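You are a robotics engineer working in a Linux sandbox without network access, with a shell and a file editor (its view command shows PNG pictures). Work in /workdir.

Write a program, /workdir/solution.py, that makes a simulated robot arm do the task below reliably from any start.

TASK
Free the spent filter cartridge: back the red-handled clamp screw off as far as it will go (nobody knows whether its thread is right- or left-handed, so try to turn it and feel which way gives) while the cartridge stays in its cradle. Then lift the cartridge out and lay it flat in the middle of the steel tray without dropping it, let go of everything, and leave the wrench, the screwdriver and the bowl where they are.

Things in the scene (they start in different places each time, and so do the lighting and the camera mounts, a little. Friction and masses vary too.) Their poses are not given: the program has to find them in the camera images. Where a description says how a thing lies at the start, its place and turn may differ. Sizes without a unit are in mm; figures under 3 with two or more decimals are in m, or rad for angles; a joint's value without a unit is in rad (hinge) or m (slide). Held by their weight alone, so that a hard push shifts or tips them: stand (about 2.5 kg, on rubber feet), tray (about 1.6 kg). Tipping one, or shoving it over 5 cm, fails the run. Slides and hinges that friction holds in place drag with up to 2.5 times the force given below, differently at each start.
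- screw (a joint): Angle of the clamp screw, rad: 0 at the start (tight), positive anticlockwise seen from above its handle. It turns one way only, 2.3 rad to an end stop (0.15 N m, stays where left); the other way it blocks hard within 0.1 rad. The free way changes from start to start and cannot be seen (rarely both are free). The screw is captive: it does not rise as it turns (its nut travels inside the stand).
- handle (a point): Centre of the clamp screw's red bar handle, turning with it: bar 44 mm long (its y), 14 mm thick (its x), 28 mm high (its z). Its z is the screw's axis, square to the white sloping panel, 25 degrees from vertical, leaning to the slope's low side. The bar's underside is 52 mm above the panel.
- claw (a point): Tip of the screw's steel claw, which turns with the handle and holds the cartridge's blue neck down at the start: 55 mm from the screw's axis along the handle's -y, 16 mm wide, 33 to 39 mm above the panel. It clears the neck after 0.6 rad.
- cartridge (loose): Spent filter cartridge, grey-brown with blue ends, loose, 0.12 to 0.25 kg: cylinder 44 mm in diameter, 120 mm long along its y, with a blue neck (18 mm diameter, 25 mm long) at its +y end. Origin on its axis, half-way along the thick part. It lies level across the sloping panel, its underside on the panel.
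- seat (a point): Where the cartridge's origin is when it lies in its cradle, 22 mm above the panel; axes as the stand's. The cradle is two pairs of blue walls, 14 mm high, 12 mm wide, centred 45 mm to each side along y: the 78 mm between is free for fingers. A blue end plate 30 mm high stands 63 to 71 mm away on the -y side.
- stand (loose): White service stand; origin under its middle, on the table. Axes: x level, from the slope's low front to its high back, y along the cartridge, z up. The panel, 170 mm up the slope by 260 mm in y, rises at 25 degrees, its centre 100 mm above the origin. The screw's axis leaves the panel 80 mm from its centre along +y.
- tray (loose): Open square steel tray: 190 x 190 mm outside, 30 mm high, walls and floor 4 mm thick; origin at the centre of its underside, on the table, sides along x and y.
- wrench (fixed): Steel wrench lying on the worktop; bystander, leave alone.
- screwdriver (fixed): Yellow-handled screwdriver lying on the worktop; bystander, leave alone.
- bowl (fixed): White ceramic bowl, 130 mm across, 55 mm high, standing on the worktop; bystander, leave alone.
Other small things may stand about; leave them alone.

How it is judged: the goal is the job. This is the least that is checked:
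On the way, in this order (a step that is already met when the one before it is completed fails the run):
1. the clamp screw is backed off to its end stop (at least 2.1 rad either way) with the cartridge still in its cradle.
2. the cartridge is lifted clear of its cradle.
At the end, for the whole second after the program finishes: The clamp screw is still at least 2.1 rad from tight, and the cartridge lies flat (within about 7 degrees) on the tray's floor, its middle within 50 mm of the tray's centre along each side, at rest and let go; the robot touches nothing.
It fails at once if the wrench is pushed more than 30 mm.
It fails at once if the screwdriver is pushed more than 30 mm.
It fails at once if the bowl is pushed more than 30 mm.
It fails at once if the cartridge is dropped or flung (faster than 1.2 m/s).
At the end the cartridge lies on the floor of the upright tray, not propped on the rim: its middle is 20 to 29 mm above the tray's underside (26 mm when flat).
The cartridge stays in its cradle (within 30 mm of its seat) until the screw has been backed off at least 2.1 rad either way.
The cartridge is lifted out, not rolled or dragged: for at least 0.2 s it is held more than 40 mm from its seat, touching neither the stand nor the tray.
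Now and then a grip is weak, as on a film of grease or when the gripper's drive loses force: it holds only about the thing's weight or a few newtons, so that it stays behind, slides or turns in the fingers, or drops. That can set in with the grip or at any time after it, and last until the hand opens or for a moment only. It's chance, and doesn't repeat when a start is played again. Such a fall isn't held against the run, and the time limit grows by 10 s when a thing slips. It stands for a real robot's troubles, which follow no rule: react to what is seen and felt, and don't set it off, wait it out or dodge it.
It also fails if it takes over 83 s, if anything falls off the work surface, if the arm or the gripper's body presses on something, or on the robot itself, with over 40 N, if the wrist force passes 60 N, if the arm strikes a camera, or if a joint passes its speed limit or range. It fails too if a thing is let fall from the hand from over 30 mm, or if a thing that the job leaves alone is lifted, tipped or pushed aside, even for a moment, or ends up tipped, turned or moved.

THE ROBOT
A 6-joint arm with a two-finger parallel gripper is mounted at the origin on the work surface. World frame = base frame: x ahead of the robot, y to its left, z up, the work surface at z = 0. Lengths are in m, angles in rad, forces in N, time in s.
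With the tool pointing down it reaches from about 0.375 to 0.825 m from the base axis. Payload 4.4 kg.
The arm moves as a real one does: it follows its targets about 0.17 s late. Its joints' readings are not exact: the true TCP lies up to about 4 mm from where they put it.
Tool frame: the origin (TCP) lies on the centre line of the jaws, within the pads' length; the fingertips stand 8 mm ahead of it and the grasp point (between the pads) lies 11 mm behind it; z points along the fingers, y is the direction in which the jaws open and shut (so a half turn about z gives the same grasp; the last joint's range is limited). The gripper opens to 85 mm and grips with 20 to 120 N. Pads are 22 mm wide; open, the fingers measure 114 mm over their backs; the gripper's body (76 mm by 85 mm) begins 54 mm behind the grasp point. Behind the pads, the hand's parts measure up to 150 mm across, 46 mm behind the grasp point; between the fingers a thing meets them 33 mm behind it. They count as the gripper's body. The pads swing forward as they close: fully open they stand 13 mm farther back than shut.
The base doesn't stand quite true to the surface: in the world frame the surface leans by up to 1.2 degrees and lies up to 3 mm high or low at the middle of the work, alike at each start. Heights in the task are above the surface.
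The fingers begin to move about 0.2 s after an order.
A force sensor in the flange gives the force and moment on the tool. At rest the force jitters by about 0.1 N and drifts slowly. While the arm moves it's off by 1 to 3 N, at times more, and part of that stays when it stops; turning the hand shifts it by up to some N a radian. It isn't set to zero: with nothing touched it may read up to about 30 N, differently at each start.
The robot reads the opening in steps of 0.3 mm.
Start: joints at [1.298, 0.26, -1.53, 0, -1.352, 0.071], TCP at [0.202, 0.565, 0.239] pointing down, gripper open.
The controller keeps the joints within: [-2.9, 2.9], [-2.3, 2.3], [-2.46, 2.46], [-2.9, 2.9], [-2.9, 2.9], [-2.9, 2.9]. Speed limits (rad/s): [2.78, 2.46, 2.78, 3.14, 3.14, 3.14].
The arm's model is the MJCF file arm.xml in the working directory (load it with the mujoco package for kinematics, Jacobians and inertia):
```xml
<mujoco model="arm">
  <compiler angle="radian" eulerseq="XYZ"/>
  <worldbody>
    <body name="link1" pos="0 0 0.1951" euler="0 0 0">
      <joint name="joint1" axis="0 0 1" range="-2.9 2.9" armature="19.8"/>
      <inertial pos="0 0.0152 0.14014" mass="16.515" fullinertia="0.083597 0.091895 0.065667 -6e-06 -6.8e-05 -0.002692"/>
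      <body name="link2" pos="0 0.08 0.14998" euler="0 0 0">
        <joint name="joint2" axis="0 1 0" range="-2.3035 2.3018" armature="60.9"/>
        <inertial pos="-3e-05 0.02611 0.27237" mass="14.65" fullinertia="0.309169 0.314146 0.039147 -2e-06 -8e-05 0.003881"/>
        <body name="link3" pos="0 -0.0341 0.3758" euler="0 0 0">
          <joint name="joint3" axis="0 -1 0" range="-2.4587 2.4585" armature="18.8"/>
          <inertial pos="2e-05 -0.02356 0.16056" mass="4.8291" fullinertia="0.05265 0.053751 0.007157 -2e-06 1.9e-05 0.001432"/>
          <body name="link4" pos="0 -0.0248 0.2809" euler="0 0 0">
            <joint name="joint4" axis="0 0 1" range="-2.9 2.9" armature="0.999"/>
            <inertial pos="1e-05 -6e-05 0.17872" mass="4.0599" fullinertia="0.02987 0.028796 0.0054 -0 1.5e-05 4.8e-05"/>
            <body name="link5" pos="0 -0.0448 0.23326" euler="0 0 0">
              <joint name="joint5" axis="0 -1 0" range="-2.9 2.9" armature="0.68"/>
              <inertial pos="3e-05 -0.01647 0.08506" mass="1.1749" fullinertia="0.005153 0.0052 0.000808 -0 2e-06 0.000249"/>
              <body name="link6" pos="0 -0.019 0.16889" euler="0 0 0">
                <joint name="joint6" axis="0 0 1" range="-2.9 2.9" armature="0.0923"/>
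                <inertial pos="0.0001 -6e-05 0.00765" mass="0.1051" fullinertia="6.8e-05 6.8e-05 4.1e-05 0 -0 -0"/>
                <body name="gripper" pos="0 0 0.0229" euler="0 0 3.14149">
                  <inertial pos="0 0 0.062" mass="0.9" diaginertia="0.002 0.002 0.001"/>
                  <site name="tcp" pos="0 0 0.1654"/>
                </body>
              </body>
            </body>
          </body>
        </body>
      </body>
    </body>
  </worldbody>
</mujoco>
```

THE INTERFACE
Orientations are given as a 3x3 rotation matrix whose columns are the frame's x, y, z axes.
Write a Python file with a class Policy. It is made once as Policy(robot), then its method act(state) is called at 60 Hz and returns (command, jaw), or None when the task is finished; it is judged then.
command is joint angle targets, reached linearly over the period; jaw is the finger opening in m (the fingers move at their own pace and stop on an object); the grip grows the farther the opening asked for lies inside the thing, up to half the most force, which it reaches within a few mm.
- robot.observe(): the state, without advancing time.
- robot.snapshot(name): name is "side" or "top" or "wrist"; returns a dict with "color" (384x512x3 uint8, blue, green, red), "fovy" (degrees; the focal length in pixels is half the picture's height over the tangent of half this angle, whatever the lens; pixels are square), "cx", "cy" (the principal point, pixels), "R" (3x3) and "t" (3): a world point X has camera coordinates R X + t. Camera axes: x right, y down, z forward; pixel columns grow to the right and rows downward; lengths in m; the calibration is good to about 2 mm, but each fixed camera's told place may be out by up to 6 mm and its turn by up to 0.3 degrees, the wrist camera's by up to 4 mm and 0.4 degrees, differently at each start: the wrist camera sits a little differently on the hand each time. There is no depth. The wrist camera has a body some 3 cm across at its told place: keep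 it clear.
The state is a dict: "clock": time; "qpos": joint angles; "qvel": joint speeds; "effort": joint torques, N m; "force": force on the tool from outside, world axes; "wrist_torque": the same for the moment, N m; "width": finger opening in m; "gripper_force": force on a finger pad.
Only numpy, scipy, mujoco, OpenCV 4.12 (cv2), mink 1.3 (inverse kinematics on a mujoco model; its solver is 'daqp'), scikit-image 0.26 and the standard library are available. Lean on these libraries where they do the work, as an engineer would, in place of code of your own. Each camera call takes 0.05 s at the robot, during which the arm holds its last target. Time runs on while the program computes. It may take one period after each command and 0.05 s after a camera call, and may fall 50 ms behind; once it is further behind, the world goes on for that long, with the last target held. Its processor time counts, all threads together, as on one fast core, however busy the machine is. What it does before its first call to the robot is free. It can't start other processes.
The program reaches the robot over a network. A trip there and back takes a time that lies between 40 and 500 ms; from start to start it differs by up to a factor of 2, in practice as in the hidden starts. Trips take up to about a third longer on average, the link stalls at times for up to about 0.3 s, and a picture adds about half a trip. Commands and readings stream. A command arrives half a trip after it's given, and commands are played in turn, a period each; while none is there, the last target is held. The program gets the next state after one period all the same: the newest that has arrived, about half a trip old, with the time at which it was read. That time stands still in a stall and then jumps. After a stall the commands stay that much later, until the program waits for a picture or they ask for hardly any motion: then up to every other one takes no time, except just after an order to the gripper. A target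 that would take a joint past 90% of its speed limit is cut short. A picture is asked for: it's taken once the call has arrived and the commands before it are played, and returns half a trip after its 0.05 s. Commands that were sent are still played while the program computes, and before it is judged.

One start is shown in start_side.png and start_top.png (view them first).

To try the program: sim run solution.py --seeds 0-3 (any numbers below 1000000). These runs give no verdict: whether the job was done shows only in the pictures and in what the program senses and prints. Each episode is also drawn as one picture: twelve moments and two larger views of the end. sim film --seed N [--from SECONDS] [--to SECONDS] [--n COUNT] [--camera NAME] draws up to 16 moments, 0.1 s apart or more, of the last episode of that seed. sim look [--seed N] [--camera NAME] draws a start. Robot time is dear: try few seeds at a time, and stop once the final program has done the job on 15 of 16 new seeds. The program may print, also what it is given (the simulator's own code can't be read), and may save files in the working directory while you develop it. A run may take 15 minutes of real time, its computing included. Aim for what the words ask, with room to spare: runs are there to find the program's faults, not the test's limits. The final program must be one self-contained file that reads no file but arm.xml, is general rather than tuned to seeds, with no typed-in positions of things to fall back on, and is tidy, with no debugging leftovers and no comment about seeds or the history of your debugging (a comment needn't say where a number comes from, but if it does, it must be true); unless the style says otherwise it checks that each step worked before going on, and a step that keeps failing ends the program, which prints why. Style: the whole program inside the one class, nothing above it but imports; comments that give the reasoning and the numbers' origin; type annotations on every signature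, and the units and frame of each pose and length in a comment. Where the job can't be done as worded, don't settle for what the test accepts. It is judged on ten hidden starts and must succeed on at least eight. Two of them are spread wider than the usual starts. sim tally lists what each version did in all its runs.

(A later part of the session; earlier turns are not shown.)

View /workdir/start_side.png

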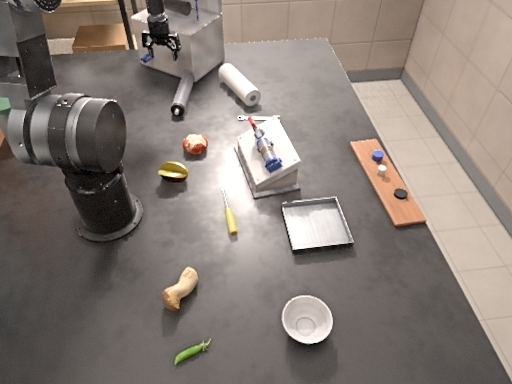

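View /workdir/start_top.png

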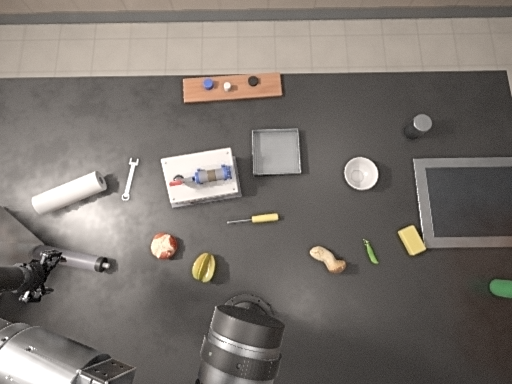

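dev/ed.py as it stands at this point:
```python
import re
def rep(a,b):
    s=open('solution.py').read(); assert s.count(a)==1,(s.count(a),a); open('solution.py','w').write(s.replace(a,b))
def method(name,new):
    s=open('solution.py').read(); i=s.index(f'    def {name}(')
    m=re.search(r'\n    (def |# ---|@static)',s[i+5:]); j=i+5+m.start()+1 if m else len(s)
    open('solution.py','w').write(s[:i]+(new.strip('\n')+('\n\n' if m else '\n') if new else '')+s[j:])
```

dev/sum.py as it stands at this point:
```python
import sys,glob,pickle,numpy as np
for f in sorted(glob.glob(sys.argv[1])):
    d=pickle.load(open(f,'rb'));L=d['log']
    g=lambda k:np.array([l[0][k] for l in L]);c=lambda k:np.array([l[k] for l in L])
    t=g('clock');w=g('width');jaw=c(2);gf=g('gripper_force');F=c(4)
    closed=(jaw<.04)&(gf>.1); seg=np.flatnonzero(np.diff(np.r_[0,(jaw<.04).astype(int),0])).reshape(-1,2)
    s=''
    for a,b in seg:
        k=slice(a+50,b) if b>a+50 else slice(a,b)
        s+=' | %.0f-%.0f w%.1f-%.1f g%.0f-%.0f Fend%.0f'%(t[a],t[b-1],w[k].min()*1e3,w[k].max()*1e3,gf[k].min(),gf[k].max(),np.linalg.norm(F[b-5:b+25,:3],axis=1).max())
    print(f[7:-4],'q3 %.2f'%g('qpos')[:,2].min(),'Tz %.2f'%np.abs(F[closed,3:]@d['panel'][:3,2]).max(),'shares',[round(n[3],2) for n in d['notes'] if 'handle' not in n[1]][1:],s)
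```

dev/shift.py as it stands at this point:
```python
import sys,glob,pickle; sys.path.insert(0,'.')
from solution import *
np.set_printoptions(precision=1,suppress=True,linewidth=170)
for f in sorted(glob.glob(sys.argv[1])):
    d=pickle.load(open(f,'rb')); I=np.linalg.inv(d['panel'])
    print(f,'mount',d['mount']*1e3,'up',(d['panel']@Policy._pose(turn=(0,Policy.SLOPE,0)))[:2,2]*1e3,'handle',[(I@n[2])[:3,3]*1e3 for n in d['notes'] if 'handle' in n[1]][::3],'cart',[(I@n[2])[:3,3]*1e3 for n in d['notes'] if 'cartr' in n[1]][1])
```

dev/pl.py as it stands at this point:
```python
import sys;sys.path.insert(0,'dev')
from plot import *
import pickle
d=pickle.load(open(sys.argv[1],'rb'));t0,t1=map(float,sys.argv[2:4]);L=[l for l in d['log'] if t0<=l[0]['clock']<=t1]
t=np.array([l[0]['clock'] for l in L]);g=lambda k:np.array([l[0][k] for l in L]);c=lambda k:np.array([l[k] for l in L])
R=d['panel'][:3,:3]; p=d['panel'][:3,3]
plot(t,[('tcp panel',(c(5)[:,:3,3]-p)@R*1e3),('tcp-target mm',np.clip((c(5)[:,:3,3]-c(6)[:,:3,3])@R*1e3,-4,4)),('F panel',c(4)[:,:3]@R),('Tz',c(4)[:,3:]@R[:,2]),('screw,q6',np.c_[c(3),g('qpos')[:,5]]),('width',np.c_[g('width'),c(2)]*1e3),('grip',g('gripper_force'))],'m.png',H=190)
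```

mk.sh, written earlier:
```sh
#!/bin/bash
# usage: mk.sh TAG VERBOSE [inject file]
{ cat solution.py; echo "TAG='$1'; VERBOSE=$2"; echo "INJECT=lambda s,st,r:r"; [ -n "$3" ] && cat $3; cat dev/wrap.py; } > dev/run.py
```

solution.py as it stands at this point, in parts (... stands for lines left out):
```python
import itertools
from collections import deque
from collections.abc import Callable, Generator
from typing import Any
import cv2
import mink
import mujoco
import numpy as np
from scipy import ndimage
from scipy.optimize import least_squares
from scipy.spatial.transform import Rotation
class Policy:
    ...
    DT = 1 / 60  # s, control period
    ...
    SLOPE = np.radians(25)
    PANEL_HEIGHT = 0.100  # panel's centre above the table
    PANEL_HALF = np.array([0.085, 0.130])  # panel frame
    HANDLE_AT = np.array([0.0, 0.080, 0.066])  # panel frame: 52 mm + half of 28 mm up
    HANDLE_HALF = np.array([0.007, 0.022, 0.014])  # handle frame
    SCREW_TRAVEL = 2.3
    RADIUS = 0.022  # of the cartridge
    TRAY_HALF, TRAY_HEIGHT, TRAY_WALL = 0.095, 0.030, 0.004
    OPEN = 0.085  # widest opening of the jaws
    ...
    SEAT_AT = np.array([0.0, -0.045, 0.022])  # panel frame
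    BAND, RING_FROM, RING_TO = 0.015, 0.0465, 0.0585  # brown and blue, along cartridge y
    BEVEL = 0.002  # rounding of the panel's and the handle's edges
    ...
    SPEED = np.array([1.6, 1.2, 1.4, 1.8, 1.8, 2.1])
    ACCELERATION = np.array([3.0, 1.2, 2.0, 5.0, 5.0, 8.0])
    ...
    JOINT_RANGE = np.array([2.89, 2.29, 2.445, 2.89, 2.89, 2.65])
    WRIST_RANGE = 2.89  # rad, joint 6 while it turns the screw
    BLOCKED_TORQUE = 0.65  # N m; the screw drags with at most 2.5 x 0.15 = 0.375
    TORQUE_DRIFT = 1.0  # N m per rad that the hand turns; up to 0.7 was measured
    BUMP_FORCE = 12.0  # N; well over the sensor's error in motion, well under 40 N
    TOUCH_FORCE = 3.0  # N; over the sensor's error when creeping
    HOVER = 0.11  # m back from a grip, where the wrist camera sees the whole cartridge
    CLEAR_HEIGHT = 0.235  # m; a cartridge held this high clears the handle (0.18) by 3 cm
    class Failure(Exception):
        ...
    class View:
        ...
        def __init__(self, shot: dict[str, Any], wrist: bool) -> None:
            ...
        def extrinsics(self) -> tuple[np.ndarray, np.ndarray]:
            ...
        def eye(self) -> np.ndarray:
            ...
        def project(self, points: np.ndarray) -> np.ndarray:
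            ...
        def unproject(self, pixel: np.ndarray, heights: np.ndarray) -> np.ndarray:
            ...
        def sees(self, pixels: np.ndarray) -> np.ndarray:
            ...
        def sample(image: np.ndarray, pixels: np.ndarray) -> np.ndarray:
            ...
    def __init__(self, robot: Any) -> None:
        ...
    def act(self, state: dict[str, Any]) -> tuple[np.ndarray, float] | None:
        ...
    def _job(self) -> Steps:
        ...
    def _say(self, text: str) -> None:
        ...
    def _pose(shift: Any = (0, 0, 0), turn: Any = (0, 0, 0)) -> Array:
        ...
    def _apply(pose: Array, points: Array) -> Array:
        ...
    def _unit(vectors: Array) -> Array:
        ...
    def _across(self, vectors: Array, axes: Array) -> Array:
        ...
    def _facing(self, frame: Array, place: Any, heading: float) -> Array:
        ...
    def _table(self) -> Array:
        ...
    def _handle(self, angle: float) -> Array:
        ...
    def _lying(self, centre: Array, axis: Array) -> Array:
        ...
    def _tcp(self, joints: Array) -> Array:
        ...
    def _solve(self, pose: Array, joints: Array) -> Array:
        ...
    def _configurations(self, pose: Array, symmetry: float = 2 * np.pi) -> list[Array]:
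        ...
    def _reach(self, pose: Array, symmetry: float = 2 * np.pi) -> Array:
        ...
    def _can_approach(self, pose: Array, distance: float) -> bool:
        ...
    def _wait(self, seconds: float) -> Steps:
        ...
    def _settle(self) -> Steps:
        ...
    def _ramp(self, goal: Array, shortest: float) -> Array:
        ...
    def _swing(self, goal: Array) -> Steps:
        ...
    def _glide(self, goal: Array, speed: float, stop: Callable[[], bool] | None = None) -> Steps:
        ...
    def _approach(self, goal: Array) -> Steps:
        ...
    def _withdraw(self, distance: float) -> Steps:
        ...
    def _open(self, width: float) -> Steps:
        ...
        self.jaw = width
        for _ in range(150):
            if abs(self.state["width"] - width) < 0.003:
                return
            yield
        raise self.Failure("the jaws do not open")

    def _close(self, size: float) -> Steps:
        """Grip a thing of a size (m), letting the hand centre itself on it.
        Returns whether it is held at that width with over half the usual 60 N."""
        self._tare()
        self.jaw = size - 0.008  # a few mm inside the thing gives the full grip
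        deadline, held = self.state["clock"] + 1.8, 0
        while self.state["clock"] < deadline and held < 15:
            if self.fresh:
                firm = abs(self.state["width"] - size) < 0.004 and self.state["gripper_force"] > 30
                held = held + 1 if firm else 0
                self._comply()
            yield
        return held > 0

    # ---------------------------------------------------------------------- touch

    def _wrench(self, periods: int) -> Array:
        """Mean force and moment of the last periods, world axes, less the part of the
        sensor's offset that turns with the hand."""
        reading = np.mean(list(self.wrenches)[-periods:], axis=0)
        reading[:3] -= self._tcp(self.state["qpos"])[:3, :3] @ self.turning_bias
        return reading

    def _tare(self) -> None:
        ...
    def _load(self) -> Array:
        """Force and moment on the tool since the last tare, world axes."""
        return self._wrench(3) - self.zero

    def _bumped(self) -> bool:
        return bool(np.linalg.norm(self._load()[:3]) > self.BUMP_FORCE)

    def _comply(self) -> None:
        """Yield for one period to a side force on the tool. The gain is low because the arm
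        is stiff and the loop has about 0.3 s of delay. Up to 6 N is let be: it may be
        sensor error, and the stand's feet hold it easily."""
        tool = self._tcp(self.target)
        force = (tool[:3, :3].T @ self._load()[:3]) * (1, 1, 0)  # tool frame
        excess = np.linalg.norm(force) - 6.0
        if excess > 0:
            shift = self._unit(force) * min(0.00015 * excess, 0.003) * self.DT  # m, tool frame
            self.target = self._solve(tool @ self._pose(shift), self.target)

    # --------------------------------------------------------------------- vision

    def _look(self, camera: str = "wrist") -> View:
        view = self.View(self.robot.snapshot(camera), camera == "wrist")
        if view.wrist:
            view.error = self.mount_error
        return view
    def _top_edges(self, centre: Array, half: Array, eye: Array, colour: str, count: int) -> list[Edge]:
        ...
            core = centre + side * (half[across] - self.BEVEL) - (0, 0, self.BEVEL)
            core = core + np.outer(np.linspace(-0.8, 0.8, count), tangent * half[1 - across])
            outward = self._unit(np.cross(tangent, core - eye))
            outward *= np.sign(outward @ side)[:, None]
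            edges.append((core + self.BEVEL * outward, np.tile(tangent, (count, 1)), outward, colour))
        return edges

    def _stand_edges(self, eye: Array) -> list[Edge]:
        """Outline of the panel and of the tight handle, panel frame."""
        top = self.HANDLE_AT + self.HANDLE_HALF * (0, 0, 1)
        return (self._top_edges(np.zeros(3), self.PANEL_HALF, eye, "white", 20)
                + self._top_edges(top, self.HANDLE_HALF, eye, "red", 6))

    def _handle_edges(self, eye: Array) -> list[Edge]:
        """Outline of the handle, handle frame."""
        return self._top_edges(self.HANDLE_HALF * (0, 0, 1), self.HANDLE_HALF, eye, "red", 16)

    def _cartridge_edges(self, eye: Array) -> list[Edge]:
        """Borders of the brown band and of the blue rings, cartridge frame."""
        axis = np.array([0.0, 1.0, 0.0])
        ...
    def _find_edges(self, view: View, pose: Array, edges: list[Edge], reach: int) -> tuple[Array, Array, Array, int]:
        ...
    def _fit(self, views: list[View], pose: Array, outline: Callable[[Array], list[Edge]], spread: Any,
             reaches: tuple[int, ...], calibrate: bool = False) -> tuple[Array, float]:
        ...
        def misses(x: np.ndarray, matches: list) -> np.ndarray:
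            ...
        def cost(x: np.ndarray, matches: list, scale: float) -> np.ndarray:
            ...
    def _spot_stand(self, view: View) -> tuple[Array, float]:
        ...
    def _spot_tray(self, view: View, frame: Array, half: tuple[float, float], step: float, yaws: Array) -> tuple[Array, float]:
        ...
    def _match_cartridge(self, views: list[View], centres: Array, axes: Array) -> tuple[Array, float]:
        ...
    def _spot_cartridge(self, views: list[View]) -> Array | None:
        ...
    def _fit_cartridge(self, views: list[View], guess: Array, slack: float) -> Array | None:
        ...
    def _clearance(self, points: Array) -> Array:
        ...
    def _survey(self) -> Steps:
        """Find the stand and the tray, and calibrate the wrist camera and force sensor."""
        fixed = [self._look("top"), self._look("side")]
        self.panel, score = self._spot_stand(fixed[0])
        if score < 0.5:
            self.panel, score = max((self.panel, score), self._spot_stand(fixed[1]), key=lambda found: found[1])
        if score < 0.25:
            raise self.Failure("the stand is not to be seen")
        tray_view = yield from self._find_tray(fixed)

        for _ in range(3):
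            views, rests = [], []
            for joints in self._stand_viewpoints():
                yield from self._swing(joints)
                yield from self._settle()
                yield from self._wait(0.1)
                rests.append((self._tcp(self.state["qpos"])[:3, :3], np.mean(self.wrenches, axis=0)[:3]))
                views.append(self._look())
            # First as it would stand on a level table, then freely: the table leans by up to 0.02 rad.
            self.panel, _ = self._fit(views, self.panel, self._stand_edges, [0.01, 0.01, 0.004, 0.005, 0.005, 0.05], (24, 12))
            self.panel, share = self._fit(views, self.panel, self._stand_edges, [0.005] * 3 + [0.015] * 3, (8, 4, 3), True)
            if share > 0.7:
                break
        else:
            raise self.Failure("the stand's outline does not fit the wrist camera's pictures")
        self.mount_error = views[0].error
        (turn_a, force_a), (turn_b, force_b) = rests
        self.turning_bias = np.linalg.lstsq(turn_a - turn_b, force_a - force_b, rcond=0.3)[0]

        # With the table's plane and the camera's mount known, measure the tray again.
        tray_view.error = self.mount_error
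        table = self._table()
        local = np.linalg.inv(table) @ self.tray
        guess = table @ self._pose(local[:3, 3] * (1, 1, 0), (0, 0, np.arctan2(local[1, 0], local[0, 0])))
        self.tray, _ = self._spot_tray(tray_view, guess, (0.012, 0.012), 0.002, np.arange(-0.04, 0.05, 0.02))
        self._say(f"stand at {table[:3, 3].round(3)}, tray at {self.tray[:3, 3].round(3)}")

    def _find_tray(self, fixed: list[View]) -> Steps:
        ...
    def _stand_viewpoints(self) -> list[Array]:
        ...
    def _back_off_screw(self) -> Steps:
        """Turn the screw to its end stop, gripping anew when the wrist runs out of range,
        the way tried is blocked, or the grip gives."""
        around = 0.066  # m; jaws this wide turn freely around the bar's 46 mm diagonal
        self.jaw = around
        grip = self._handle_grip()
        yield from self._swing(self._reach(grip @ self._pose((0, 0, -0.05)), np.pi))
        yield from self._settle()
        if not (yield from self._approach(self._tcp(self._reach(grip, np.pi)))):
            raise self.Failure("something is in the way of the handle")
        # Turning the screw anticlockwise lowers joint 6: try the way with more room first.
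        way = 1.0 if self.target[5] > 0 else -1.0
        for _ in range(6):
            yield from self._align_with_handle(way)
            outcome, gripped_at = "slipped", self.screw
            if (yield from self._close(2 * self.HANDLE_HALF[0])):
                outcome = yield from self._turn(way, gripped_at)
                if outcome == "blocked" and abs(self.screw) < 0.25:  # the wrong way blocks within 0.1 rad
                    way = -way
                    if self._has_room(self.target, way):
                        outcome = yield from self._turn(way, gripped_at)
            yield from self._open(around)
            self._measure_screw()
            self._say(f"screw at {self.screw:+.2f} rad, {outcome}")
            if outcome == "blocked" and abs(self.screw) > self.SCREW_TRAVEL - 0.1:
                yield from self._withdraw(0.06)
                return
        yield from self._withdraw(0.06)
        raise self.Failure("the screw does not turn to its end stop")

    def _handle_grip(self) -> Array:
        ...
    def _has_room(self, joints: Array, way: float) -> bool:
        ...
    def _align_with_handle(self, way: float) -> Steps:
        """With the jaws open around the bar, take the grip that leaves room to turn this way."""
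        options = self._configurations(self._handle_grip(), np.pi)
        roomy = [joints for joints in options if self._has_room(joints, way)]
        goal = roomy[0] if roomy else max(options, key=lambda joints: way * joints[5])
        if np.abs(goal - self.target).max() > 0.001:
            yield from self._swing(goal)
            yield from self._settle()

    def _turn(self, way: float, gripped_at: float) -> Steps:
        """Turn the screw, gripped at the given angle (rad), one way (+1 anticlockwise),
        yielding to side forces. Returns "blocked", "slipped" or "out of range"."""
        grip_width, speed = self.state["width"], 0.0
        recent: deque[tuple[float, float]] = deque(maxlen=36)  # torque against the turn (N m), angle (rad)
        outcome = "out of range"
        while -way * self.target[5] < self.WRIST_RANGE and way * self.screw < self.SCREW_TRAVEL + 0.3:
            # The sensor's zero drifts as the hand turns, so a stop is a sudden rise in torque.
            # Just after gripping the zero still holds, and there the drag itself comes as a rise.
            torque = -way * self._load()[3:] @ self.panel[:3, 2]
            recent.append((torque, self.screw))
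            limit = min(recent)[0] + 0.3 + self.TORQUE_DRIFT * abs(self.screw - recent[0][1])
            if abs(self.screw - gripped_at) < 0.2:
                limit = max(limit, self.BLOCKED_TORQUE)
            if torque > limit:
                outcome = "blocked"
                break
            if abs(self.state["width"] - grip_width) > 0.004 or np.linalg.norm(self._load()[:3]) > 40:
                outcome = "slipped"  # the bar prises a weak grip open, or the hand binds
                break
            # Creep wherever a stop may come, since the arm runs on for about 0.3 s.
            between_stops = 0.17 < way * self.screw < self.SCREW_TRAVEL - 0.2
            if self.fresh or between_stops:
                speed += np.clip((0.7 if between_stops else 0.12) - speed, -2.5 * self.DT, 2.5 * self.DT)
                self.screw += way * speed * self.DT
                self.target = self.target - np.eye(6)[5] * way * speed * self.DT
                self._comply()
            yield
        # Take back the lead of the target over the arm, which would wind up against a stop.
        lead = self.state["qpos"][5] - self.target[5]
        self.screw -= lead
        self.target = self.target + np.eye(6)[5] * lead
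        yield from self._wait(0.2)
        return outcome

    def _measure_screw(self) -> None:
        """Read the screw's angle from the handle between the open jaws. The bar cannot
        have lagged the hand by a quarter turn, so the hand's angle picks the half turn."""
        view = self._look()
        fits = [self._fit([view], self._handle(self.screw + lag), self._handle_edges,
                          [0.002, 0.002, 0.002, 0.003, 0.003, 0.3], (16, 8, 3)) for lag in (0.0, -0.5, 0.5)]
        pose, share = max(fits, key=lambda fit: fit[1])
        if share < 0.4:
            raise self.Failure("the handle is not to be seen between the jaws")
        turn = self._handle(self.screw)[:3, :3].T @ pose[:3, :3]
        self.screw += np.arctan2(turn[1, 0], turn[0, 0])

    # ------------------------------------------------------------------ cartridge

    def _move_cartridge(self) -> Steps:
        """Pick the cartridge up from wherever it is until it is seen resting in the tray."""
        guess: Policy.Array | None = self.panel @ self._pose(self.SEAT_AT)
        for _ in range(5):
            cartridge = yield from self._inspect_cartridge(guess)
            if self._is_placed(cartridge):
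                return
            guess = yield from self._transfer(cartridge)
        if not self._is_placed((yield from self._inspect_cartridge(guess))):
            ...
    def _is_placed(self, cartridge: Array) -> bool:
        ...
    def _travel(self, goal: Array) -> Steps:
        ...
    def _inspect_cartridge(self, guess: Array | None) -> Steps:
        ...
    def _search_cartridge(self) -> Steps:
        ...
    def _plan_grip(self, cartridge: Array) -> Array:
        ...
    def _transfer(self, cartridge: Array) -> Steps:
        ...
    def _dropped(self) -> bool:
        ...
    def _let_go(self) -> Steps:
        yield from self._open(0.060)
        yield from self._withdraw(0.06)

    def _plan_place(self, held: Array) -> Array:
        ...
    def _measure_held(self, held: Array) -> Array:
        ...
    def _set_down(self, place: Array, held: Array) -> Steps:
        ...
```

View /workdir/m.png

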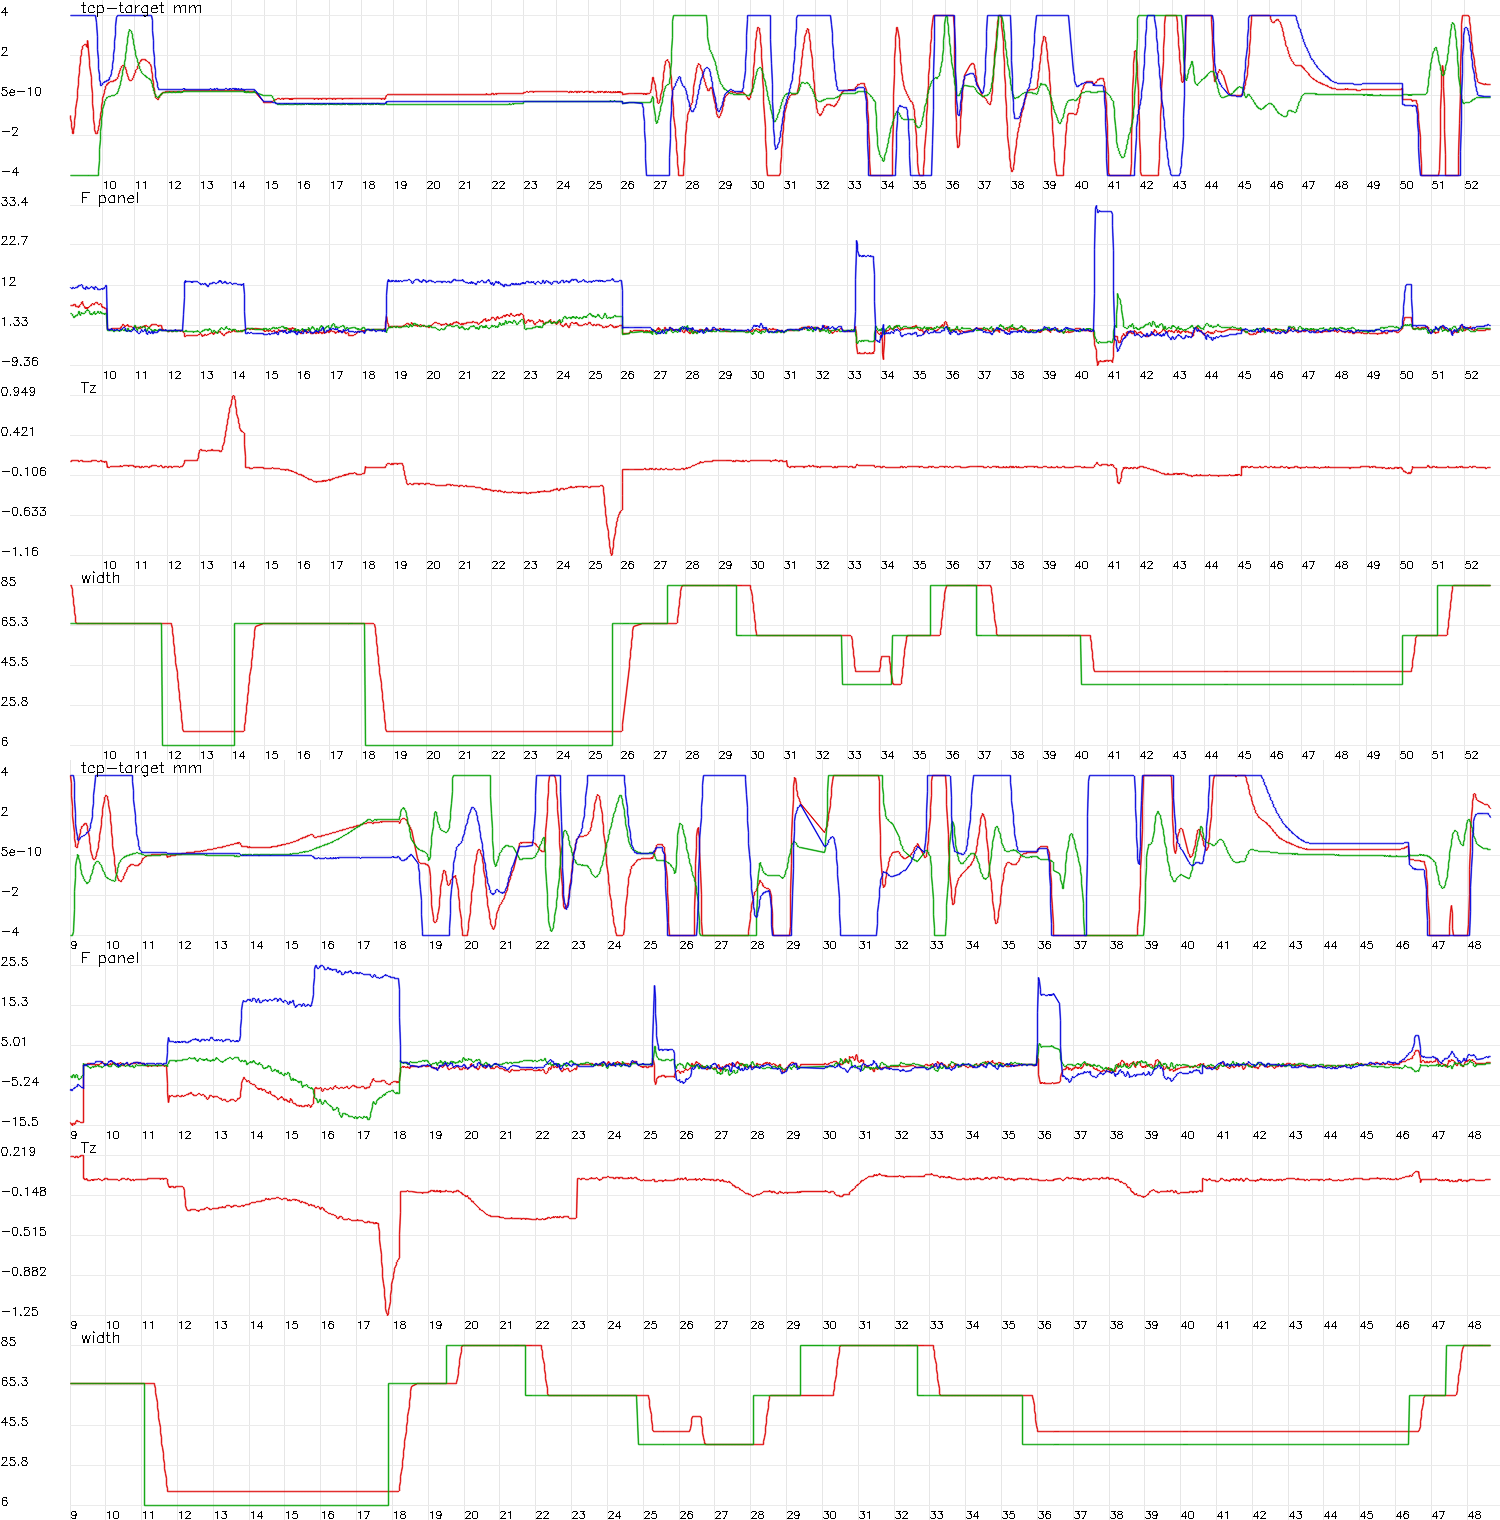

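```bash
cd /workdir; cat > /tmp/e.py <<'E'
import sys; sys.path.insert(0,'dev')
from ed import *
method('_stand_edges','''
    def _stand_edges(self, eye: Array) -> list[Edge]:
        """Outline of the panel and of the tight handle, panel frame. The panel's low edge is
        left out: the stand's body and foot show below it, with edges just like it."""
        panel = [edge for edge in self._top_edges(np.zeros(3), self.PANEL_HALF, eye, "white", 20) if edge[2][0, 0] > -0.5]
        top = self.HANDLE_AT + self.HANDLE_HALF * (0, 0, 1)
        return panel + self._top_edges(top, self.HANDLE_HALF, eye, "red", 10)
''')
rep('''            # First as it would stand on a level table, then freely: the table leans by up to 0.02 rad.
            self.panel, _ = self._fit(views, self.panel, self._stand_edges, [0.01, 0.01, 0.004, 0.005, 0.005, 0.05], (24, 12))
            self.panel, share = self._fit(views, self.panel, self._stand_edges, [0.005] * 3 + [0.015] * 3, (8, 4, 3), True)
            if share > 0.7:
''','''            # The table's lean and height (up to 0.02 rad, 3 mm) are far better known than the rest.
            spread = [0.01, 0.01, 0.005, 0.012, 0.012, 0.05]
            self.panel, share = self._fit(views, self.panel, self._stand_edges, spread, (30, 18, 10, 5, 3), True)
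            if share > 0.8:
''')
E
python /tmp/e.py; cat > dev/off2.py <<'E'
import sys,glob,pickle,time; sys.path.insert(0,'.')
from solution import *
np.set_printoptions(precision=1,suppress=True,linewidth=200)
rng=np.random.default_rng(0)
for f in sorted(glob.glob('data/r_*')+glob.glob('data/p_*')):
    d=pickle.load(open(f,'rb')); P=Policy(None); V=P.View; S=d['shots']
    g,sc=P._spot_stand(V(S[0][2],False)); out=[]
    for k in range(9):
        views=[V(S[i][2],True) for i in(3,4)]
        g2=g@P._pose(rng.normal(size=3)*[.006,.006,.003],(0,0,rng.normal()*.04)) if k else g
        t=time.time();p,s=P._fit(views,g2,P._stand_edges,[0.01, 0.01, 0.005, 0.012, 0.012, 0.05], (30,18,10,5,3),True);t=time.time()-t
        out.append(np.r_[P._apply(np.linalg.inv(d['panel'])@p,P.HANDLE_AT)*1e3-[0,80,66],(p@P._pose(turn=(0,P.SLOPE,0)))[:2,2]*1e3,views[0].error*1e3,s*100])
    out=np.array(out); print(f[5:-4].ljust(14),'%.2f'%sc,out[0],'spread',np.ptp(out[:,:5],axis=0),'minshare %.0f'%out[:,-1].min(),'%.2f'%t)
E
python dev/off2.py
```

```text
p_10           1.00 [ 6.7  0.5 -0.3 -5.2 -9.1 -2.9  2.2  0.8 -0.1 -2.1  0.3 92.9] spread [0.  0.  1.1 0.3 0.3] minshare 93 0.13
r_a_596_61     1.00 [ -0.1  -0.1  -0.9  -4.9 -11.1   0.8   2.5   0.   -0.3  -2.8  -0.8  94. ] spread [0.1 0.  1.3 0.3 0.4] minshare 94 0.09
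r_a_624_-105   1.00 [ -0.    0.1   0.1  -6.  -13.6  -3.    1.5   0.2  -2.2  -1.2   0.6  94.4] spread [0.1 0.  0.9 0.4 0.4] minshare 94 0.10
r_b_503_79     1.00 [ -0.1   0.   -0.2  -3.2 -16.   -0.7   2.1   0.1  -2.5   3.8   1.5  92.9] spread [0.  0.  1.  0.5 0.2] minshare 93 0.09
r_b_572_133    1.00 [ -0.1  -0.1  -0.9  -4.1 -10.8   0.5   0.4  -0.7  -1.5   0.1   0.1  94. ] spread [0.  0.  1.2 0.4 0.4] minshare 94 0.10
r_b_581_165    1.00 [ -0.1  -0.1   0.9  -3.3 -10.   -0.8  -0.9  -0.2  -1.9   0.5   0.4  95.3] spread [0.1 0.  1.3 0.4 0.3] minshare 95 0.10
r_b_596_-151   1.00 [ -0.1  -0.1   0.2  -4.1 -10.8  -1.8   0.3   0.   -2.4   1.5   0.9  94.6] spread [0.  0.  0.8 0.5 0.3] minshare 95 0.13
r_b_631_-295   1.00 [ -0.1  -0.1   1.6  -3.1 -16.8  -0.2  -2.9  -0.2  -0.1   2.3   0.6  95.2] spread [0.1 0.  1.8 0.5 0.4] minshare 95 0.10
r_b_632_-202   1.00 [ -0.1  -0.1   0.2  -5.3 -16.1  -0.6  -0.9  -0.5  -3.5  -0.7   0.   95.2] spread [0.1 0.  1.7 0.4 0.6] minshare 95 0.09
r_c_500_151    1.00 [ -0.2  -0.1   0.3  -5.2 -11.8   0.2   1.8   0.7  -4.2   4.7   1.5  95.5] spread [0.1 0.  1.  0.7 0.3] minshare 96 0.08
r_c_516_-178   1.00 [ -0.1  -0.    0.4  -0.1 -16.4   0.5  -0.4  -0.6   1.1   2.7   0.8  93.3] spread [0.1 0.  1.3 0.3 0.4] minshare 93 0.09
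r_c_536_97     1.00 [ -0.1   0.    0.1  -5.1 -15.2  -2.2   0.3  -0.4  -3.    3.1   1.5  95.2] spread [0.  0.  1.1 0.7 0.8] minshare 94 0.07
```

```bash
cd /workdir; cat > /tmp/e.py <<'E'
import sys; sys.path.insert(0,'dev')
from ed import *
method('_close','''
    def _close(self, size: float) -> Steps:
        """Grip a thing of a size (m). The last 8 mm go slowly, and pause while one pad
        pushes alone, so that the hand can centre itself. Returns whether the thing is
        held at its width with over half the usual 60 N."""
        yield from self._set_jaws(size + 0.008)
        self._tare()
        squeezed = size - 0.006  # a few mm inside the thing gives the full grip
        deadline, held = self.state["clock"] + 3.5, 0
        while self.state["clock"] < deadline and (held < 10 or self.jaw > squeezed):
            if self.fresh:
                if abs(self._load()[:3] @ self._tcp(self.target)[:3, 1]) < self.BUMP_FORCE:
                    self.jaw = max(self.jaw - 0.014 * self.DT, squeezed)
                firm = abs(self.state["width"] - size) < 0.004 and self.state["gripper_force"] > 30
                held = held + 1 if firm else 0
                self._comply()
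            yield
        return held > 0
''')
method('_open','''
    def _set_jaws(self, width: float) -> Steps:
        """Move the jaws, with nothing in their way, to a width (m) and wait for them."""
        self.jaw = width
        for _ in range(150):
            if abs(self.state["width"] - width) < 0.003:
                return
            yield
''')
s=open('solution.py').read().replace('self._open(','self._set_jaws(');open('solution.py','w').write(s)
method('_comply','''
    def _comply(self) -> None:
        """Yield for one period to the force on the tool. The gain is low because the arm is
        stiff and sticky and the loop has about 0.3 s of delay. Small forces are let be: 7 N
        sideways, and 12 N along the fingers, which the pads' own swing builds up."""
        tool = self._tcp(self.target)
        force = tool[:3, :3].T @ self._load()[:3]  # tool frame
        let_be = np.array([7.0, 7.0, 12.0])
        excess = force - np.clip(force, -let_be, let_be)
        if excess.any():
            shift = np.clip(0.0002 * excess, -0.003, 0.003) * self.DT  # m, tool frame
            self.target = self._solve(tool @ self._pose(shift), self.target)
''')
rep("np.linalg.norm(self._load()[:3]) > 40:","np.linalg.norm(self._load()[:3]) > 35:")
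method('_measure_screw','''
    def _measure_screw(self) -> None:
        """Read the screw's angle from the handle between the open jaws, and correct the
        stand's place if it has moved. The bar cannot have lagged the hand by a quarter
        turn, so the hand's angle picks the half turn."""
        view = self._look()
        for lag in (0.0, -0.25, 0.25, -0.5, 0.5):
            pose, share = self._fit([view], self._handle(self.screw + lag), self._handle_edges,
                                    [0.004, 0.004, 0.002, 0.003, 0.003, 0.3], (22, 10, 3))
            if share > 0.7:
                break
        else:
            raise self.Failure("the handle is not to be seen between the jaws")
        change = np.linalg.inv(self._handle(self.screw)) @ pose
        if np.linalg.norm(change[:2, 3]) > 0.0015:  # less may be the error of a single picture
            self.panel = self._pose(pose[:3, :2] @ change[:2, 3]) @ self.panel
        self.screw += np.arctan2(change[1, 0], change[0, 0])
''')
rep('''        # Turning the screw anticlockwise''','''        self._measure_screw()
        # Turning the screw anticlockwise''')
rep('''        if np.abs(goal - self.target).max() > 0.001:
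            yield from self._swing(goal)
            yield from self._settle()
''','''        offset = np.abs(goal - self.target)
        if offset[:5].max() > 0.0005 or offset[5] > 0.03:  # the pads square up a smaller twist
            yield from self._swing(goal)
            yield from self._settle()
''')
E
python /tmp/e.py; dev/mk.sh d 0; sim run dev/run.py --seeds 10-11; sim run dev/run.py --seeds 5; python dev/sum.py 'data/r_d*' | sed 's/np.float64//g';python dev/shift.py 'data/r_d*' | sed 's/array//g'; python dev/pl.py data/r_d_5[0]*.pkl 9 49
```

View /workdir/m.png

```text
seed 10: ran (43.83 s, 0.1 s of it while the program computed)
  peaks (forces smoothed over 0.04 s; joint_speed as a share of its limit): {'wrist_N': 26.16, 'joint_speed': 0.66}
  printed:
      8.6 s  stand at [0.563 0.059 0.   ], tray at [ 0.67  -0.224 -0.002]
     20.9 s  screw at -2.30 rad, blocked
          held [ 0.1  0.  -8.2] [ 0.999 -0.    -0.037] touch at [-4.2 -4.3 24.6] F [-1.1  0.3  4.3]
          in tray [-4.  -3.6 25.2] tilt -0.4 True
     42.3 s  done: the screw is at its end stop and the cartridge lies in the tray
        data/r_d_562_58.pkl
seed 11: ran (39.92 s, 0.5 s of it while the program computed)
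  peaks (forces smoothed over 0.04 s; joint_speed as a share of its limit): {'wrist_N': 26.83, 'joint_speed': 0.66}
  printed:
      8.9 s  stand at [0.5   0.153 0.002], tray at [ 0.681 -0.215 -0.002]
     20.6 s  screw at -2.30 rad, blocked
          held [-0.4  0.  -8.6] [ 1.    -0.001 -0.016] touch at [-4.3  4.1 31.9] F [-1.  -1.   2.4]
          in tray [-3.5  3.8 25.9] tilt 0.0 True
     38.5 s  done: the screw is at its end stop and the cartridge lies in the tray
        data/r_d_500_152.pkl
seed 10 drawn, picture: /workdir/pics/film_20_10.png
seed 11 drawn, picture: /workdir/pics/film_20_11.png
2 run
seed 5: ran (40.43 s, 0.33 s of it while the program computed)
  peaks (forces smoothed over 0.04 s; joint_speed as a share of its limit): {'wrist_N': 25.18, 'joint_speed': 0.66}
  printed:
      7.9 s  stand at [ 0.631 -0.293 -0.004], tray at [0.616 0.105 0.003]
     19.5 s  screw at +2.30 rad, blocked
          held [-0.8  0.  -7.8] [1.    0.    0.002] touch at [-4.6 -4.4 24.4] F [-0.5 -0.8  4.9]
          in tray [-4.  -3.8 25.9] tilt -0.4 True
     39.0 s  done: the screw is at its end stop and the cartridge lies in the tray
        data/r_d_630_-294.pkl
seed 5 drawn, picture: /workdir/pics/film_21_5.png
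1 run
d_500_152 q3 -2.35 Tz 0.77 shares [(0.77), (0.77), (0.72), (0.92), (0.9)]  | 12-20 w13.1-21.4 g0-61 Fend14 | 28-36 w42.2-43.4 g16-65 Fend4
d_562_58 q3 -2.26 Tz 1.32 shares [(0.75), (0.76), (0.75), (0.9), (0.94)]  | 12-20 w13.1-22.0 g0-64 Fend17 | 29-40 w43.1-43.1 g36-37 Fend5
d_630_-294 q3 -1.93 Tz 1.18 shares [(0.79), (0.82), (0.71), (0.95), (0.9)]  | 11-19 w13.1-21.4 g0-63 Fend11 | 27-37 w42.5-42.5 g61-61 Fend10
data/r_d_500_152.pkl mount [ 0.2  1.9  0.7 -3.9  4.8  1.5] up [ -4.9 -11.4] handle [([-0. , 79. , 66.2])] cart [ -0.8 -46.3  20.2]
data/r_d_562_58.pkl mount [-2.9  2.2  0.8 -0.1 -2.1  0.3] up [-5.2 -9.1] handle [([ 0.8, 79.5, 66.1])] cart [ -0.9 -46.   19.6]
data/r_d_630_-294.pkl mount [-0.2 -2.9 -0.2 -0.1  2.3  0.6] up [ -3.7 -17.2] handle [([-0.2, 79.7, 66. ])] cart [ -0.1 -44.9  20. ]
```

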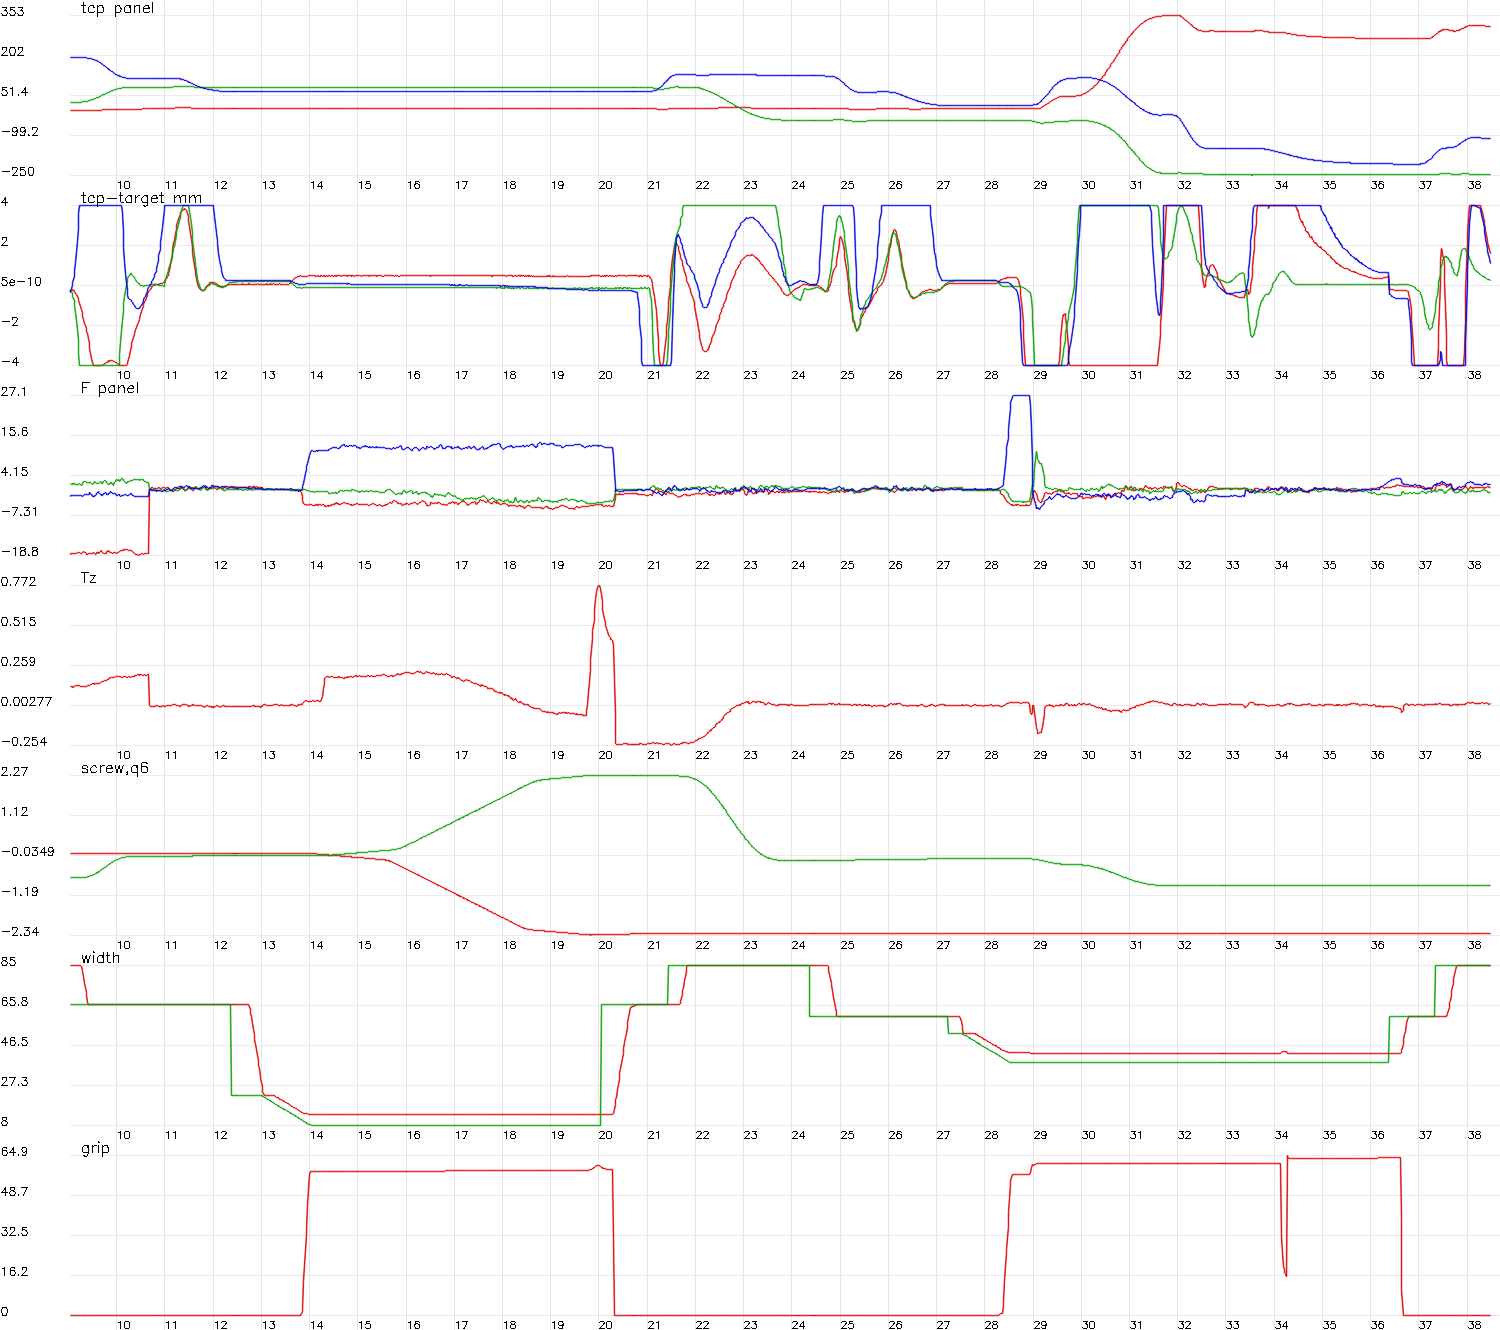

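```bash
cd /workdir; python dev/pl.py data/r_d_562_58.pkl 12 34
```

View /workdir/m.png

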